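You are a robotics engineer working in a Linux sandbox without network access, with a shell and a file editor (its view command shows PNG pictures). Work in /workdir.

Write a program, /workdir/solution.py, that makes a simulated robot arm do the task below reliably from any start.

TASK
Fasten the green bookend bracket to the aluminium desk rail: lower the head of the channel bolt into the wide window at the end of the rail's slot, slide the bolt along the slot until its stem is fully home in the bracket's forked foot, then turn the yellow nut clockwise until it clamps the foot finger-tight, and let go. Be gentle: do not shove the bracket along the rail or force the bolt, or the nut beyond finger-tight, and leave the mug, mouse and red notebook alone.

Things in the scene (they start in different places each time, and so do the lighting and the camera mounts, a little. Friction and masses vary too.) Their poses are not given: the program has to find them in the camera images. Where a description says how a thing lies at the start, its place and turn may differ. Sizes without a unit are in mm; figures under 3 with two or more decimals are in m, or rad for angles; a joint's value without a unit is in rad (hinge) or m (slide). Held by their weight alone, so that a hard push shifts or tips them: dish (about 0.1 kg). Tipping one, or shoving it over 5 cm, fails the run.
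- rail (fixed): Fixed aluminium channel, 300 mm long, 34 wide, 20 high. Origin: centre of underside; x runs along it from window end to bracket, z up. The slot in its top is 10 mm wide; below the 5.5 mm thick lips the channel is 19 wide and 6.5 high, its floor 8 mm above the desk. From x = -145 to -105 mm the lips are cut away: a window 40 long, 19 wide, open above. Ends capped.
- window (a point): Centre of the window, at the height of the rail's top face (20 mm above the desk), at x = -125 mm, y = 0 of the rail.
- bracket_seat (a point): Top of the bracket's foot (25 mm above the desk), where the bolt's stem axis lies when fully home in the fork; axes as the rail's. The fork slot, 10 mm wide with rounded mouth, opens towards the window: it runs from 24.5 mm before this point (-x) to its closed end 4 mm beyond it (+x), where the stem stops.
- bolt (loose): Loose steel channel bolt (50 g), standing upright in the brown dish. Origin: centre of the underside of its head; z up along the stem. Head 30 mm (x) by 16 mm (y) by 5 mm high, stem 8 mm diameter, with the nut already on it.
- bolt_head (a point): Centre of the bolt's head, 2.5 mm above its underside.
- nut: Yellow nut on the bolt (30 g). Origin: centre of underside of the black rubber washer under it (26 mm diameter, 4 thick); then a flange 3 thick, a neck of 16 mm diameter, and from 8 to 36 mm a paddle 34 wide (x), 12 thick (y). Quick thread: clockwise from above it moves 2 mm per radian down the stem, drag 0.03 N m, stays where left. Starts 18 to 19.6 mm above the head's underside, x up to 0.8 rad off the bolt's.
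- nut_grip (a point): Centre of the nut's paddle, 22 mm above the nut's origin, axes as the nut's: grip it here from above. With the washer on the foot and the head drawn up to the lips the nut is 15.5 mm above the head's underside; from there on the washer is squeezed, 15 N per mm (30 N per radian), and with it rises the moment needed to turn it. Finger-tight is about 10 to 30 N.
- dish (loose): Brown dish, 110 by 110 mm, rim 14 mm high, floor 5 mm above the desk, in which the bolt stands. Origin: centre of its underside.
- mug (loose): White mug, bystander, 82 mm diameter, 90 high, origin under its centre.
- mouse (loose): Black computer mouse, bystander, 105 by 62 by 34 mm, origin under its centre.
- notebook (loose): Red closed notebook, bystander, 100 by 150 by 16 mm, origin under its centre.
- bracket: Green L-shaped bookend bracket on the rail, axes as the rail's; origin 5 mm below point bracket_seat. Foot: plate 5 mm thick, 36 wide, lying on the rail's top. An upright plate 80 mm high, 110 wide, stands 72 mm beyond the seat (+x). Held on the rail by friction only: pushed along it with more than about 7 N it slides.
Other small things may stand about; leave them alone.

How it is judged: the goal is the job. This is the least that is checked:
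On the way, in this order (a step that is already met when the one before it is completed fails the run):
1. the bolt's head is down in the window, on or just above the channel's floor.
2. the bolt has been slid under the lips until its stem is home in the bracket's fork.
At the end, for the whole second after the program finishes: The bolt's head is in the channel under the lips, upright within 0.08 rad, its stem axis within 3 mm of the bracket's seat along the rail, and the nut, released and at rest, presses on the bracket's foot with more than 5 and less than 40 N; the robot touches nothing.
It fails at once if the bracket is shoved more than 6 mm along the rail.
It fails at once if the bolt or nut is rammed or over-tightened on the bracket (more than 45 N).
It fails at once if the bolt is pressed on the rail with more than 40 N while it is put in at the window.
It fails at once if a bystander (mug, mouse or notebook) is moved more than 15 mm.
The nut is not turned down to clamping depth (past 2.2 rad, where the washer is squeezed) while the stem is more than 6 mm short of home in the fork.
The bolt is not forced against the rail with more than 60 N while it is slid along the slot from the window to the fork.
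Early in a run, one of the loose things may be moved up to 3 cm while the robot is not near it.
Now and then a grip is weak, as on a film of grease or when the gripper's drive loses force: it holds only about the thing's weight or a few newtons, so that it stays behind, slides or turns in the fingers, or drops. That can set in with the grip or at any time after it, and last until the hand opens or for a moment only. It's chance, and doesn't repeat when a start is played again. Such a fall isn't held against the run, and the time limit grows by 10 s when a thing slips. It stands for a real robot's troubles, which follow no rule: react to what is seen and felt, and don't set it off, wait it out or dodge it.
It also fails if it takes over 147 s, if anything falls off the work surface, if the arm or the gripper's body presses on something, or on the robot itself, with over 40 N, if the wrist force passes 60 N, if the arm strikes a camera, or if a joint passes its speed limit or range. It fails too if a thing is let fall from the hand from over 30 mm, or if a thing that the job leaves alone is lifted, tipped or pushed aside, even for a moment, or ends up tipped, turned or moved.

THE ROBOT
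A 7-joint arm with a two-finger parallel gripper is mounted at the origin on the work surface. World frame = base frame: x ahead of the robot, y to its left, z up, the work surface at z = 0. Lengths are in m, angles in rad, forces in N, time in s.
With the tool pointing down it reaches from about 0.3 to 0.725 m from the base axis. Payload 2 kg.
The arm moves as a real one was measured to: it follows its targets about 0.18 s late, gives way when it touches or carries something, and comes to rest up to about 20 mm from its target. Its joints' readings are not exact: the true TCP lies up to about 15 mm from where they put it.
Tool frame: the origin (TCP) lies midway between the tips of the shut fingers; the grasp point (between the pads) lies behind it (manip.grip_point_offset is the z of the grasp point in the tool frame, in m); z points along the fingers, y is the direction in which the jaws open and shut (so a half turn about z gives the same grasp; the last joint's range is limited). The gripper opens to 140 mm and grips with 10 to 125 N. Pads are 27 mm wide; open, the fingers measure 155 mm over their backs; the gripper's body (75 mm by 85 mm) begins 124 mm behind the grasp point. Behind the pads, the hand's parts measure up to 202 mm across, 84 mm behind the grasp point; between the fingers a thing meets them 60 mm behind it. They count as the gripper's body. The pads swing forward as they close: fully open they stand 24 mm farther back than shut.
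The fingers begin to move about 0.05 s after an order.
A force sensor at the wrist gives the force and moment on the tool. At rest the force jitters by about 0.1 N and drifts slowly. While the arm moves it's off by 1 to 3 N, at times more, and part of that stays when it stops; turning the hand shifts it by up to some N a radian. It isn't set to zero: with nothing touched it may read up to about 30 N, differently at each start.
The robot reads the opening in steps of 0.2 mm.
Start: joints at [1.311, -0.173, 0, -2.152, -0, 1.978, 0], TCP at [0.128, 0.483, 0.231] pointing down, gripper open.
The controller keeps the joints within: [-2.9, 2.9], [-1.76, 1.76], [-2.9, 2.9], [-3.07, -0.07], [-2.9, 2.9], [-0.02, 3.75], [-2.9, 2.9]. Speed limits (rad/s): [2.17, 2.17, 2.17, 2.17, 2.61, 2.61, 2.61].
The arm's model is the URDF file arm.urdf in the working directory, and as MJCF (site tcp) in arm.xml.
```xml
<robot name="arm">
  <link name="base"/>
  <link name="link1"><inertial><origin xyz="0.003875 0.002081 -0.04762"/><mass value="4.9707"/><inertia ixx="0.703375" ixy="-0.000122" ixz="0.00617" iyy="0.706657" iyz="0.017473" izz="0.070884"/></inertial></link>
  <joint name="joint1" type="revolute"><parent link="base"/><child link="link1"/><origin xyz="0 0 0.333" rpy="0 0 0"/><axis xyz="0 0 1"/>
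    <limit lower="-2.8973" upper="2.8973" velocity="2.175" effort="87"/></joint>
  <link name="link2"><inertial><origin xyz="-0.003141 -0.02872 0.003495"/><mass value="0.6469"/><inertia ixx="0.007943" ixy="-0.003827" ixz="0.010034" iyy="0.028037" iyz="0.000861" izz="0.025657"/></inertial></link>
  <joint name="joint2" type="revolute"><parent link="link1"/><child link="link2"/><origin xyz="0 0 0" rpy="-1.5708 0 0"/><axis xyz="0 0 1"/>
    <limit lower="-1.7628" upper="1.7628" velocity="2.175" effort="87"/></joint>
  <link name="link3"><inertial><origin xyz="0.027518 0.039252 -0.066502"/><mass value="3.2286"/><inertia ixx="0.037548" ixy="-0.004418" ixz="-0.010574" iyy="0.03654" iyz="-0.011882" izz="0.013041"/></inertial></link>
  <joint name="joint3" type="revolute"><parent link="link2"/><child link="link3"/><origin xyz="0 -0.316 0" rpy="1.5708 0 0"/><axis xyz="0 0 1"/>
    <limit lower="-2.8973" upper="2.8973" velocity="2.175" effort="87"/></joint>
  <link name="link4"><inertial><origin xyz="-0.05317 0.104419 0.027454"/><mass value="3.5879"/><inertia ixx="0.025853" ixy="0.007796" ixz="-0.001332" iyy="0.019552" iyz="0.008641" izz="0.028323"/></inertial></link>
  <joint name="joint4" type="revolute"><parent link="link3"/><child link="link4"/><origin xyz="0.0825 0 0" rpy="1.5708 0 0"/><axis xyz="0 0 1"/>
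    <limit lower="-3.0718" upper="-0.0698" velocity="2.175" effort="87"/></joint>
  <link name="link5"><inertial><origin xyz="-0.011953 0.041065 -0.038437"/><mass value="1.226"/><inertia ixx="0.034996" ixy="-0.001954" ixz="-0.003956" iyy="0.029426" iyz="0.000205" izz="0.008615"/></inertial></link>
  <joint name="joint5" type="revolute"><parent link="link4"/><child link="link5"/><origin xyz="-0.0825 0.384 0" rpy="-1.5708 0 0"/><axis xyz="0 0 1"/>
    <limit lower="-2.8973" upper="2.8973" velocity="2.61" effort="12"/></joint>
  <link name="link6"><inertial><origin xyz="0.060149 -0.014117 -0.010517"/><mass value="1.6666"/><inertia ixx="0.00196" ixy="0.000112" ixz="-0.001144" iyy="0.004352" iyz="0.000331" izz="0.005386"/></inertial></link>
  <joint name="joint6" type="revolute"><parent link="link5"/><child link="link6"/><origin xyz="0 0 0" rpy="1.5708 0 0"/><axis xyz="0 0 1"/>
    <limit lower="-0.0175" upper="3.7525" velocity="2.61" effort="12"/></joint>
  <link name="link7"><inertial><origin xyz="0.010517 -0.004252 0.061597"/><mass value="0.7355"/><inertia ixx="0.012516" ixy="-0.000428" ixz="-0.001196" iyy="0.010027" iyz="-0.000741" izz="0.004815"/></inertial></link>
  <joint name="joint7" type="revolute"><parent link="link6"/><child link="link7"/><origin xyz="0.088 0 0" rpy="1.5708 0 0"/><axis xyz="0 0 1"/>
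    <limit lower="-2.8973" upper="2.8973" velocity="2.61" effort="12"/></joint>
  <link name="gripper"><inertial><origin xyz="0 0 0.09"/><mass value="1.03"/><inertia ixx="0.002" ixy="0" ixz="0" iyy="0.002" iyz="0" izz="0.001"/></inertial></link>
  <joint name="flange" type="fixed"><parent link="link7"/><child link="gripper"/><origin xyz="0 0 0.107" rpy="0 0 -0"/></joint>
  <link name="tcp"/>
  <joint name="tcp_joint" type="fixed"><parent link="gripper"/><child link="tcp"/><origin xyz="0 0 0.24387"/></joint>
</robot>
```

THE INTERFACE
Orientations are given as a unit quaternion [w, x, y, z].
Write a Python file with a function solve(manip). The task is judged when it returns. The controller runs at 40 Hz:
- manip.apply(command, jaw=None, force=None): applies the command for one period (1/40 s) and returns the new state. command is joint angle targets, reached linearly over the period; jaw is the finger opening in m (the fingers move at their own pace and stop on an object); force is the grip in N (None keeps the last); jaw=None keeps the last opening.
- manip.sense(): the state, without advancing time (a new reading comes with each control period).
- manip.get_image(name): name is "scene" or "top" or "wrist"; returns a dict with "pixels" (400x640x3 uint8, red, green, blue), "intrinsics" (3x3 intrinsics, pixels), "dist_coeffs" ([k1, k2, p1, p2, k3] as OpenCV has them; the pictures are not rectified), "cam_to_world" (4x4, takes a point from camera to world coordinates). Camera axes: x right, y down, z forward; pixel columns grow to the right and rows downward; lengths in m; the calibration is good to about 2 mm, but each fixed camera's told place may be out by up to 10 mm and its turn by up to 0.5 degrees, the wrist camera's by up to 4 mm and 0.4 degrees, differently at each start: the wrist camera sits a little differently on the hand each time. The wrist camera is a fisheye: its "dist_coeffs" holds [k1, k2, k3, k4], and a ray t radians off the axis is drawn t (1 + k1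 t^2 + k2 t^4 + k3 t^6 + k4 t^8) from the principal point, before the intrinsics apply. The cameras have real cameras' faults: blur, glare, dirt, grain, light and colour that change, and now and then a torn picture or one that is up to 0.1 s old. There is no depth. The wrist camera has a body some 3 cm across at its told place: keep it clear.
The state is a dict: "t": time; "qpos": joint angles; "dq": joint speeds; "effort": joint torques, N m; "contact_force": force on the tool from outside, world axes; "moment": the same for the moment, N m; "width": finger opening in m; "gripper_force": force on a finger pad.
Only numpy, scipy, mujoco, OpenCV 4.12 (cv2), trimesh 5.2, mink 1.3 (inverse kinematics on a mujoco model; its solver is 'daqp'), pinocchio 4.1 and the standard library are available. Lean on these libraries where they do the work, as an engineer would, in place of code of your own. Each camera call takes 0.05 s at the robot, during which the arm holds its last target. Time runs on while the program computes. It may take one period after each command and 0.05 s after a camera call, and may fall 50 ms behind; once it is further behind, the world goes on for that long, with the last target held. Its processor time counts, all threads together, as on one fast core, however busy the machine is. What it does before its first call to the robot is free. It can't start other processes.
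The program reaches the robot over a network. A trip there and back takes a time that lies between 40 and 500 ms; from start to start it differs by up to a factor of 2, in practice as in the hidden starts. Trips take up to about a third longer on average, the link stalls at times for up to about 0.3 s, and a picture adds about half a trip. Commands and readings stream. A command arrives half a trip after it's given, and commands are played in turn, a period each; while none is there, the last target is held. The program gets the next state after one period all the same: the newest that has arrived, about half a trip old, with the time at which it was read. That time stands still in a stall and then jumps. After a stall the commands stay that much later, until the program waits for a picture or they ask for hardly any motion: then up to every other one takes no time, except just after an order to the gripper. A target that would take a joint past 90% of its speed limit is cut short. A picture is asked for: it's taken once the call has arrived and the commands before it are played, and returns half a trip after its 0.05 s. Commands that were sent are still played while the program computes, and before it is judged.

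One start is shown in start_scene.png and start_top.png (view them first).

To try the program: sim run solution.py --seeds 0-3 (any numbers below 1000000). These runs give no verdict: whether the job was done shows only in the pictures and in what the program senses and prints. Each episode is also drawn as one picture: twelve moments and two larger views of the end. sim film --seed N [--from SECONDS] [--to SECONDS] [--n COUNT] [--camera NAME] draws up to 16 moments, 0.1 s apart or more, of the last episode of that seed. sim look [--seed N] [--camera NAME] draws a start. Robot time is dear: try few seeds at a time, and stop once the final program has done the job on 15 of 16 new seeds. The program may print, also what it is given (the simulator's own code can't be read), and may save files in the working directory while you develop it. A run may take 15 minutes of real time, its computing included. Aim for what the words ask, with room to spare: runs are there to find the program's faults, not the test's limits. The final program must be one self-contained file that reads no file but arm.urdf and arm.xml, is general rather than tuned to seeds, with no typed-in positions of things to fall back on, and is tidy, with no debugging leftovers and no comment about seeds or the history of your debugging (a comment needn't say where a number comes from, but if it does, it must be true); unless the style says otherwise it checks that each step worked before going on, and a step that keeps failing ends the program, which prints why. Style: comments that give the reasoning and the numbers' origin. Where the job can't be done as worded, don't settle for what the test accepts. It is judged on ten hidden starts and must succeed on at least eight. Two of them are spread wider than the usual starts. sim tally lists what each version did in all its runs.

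View /workdir/start_scene.png

View /workdir/start_top.png

```bash
cd /workdir; ls -la; cat arm.xml; sim --help; nproc; python3 --version
```

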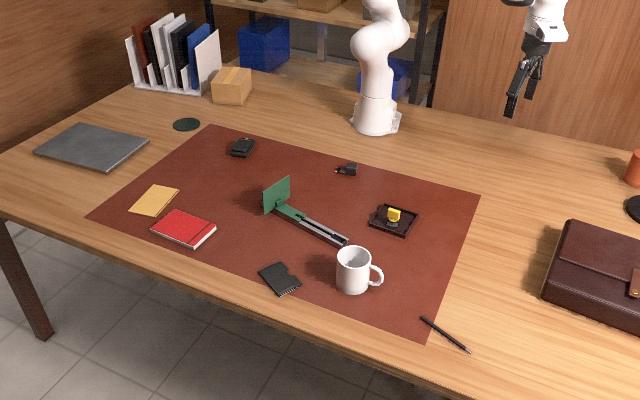

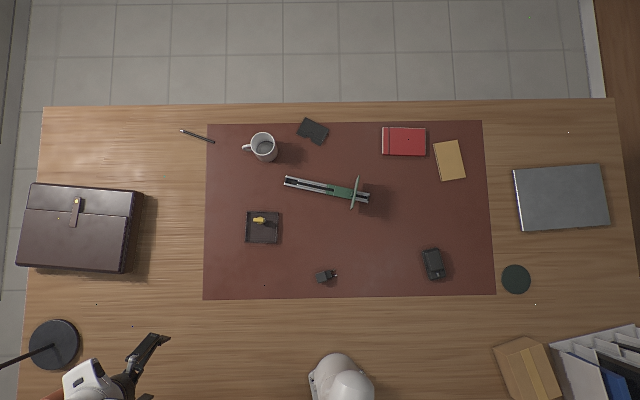

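```text
total 728
drwxr-xr-x  3 agent agent   4096 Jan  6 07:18 .
drwxr-xr-x 23 root  root    4096 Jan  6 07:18 ..
-rw-r--r--  1 agent agent   3564 Jan  1  1970 arm.urdf
-rw-r--r--  1 agent agent   2537 Jan  1  1970 arm.xml
drwxr-xr-x  2 agent agent   4096 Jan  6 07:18 pics
-rw-r--r--  1 agent agent 419182 Jan  1  1970 start_scene.png
-rw-r--r--  1 agent agent 299468 Jan  1  1970 start_top.png
<mujoco model="arm">
  <compiler angle="radian" eulerseq="XYZ"/>
  <worldbody>
    <body name="link1" pos="0 0 0.333" euler="0 0 0">
      <joint name="joint1" axis="0 0 1" range="-2.8973 2.8973" armature="0.0347"/>
      <inertial pos="0.003875 0.002081 -0.04762" mass="4.9707" fullinertia="0.703375 0.706657 0.070884 -0.000122 0.00617 0.017473"/>
      <body name="link2" pos="0 0 0" euler="-1.5708 0 0">
        <joint name="joint2" axis="0 0 1" range="-1.7628 1.7628" armature="0.0878"/>
        <inertial pos="-0.003141 -0.02872 0.003495" mass="0.6469" fullinertia="0.007943 0.028037 0.025657 -0.003827 0.010034 0.000861"/>
        <body name="link3" pos="0 -0.316 0" euler="1.5708 0 0">
          <joint name="joint3" axis="0 0 1" range="-2.8973 2.8973" armature="0.0958"/>
          <inertial pos="0.027518 0.039252 -0.066502" mass="3.2286" fullinertia="0.037548 0.03654 0.013041 -0.004418 -0.010574 -0.011882"/>
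          <body name="link4" pos="0.0825 0 0" euler="1.5708 0 0">
            <joint name="joint4" axis="0 0 1" range="-3.0718 -0.0698" armature="0.032"/>
            <inertial pos="-0.05317 0.104419 0.027454" mass="3.5879" fullinertia="0.025853 0.019552 0.028323 0.007796 -0.001332 0.008641"/>
            <body name="link5" pos="-0.0825 0.384 0" euler="-1.5708 0 0">
              <joint name="joint5" axis="0 0 1" range="-2.8973 2.8973" armature="0.0621"/>
              <inertial pos="-0.011953 0.041065 -0.038437" mass="1.226" fullinertia="0.034996 0.029426 0.008615 -0.001954 -0.003956 0.000205"/>
              <body name="link6" pos="0 0 0" euler="1.5708 0 0">
                <joint name="joint6" axis="0 0 1" range="-0.0175 3.7525" armature="0.0664"/>
                <inertial pos="0.060149 -0.014117 -0.010517" mass="1.6666" fullinertia="0.00196 0.004352 0.005386 0.000112 -0.001144 0.000331"/>
                <body name="link7" pos="0.088 0 0" euler="1.5708 0 0">
                  <joint name="joint7" axis="0 0 1" range="-2.8973 2.8973" armature="0.021"/>
                  <inertial pos="0.010517 -0.004252 0.061597" mass="0.7355" fullinertia="0.012516 0.010027 0.004815 -0.000428 -0.001196 -0.000741"/>
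                  <body name="gripper" pos="0 0 0.107" euler="0 0 -0">
                    <inertial pos="0 0 0.090" mass="1.03" diaginertia="0.002 0.002 0.001"/>
                    <site name="tcp" pos="0 0 0.24387"/>
                  </body>
                </body>
              </body>
            </body>
          </body>
        </body>
      </body>
    </body>
  </worldbody>
</mujoco>usage: sim [-h] {run,look,film,tally} ...

positional arguments:
  {run,look,film,tally}

options:
  -h, --help            show this help message and exit
4
Python 3.13.15
```

```bash
cd /workdir; for c in run look film tally; do sim $c --help; done; sim look --seed 1; sim look --seed 1 --camera wrist; ls pics; sim tally
```

```text
usage: sim run [-h] [--seeds SEEDS] [--film] program

positional arguments:
  program

options:
  -h, --help     show this help message and exit
  --seeds SEEDS
  --film
usage: sim look [-h] [--seed SEED] [--camera CAMERA]

options:
  -h, --help       show this help message and exit
  --seed SEED
  --camera CAMERA
usage: sim film [-h] [--seed SEED] [--from START] [--to STOP] [--n N]
                [--camera CAMERA]

options:
  -h, --help       show this help message and exit
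  --seed SEED
  --from START
  --to STOP
  --n N
  --camera CAMERA
usage: sim tally [-h] [program]

positional arguments:
  program

options:
  -h, --help  show this help message and exit
picture: /workdir/pics/look_1.png
picture: /workdir/pics/look_2.png
look_1.png
look_2.png
no runs yet
```

View /workdir/pics/look_1.png

View /workdir/pics/look_2.png

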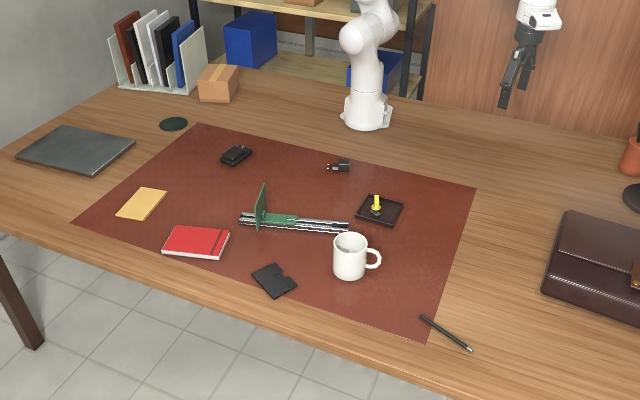

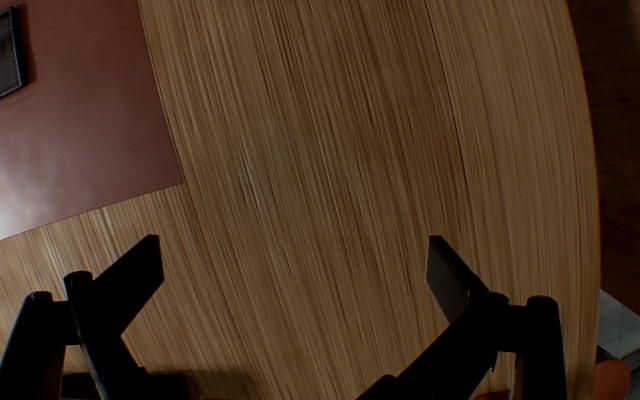

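```bash
cd /workdir; for s in 2 3 4 5 6 7 8 9 10 11 12 13; do sim look --seed $s --camera top; done; python3 -c "
import cv2,numpy as np
ims=[cv2.imread(f'pics/look_{i}.png') for i in range(3,15)]
print(ims[0].shape)
ims=[cv2.resize(i[90:320,170:530],None,fx=1.4,fy=1.4) for i in ims]
cv2.imwrite('m.png',np.vstack([np.hstack(ims[i:i+3]) for i in range(0,12,3)]))"
```

View /workdir/m.png

```text
picture: /workdir/pics/look_3.png
picture: /workdir/pics/look_4.png
picture: /workdir/pics/look_5.png
picture: /workdir/pics/look_6.png
picture: /workdir/pics/look_7.png
picture: /workdir/pics/look_8.png
picture: /workdir/pics/look_9.png
picture: /workdir/pics/look_10.png
picture: /workdir/pics/look_11.png
picture: /workdir/pics/look_12.png
picture: /workdir/pics/look_13.png
picture: /workdir/pics/look_14.png
(400, 640, 3)
```

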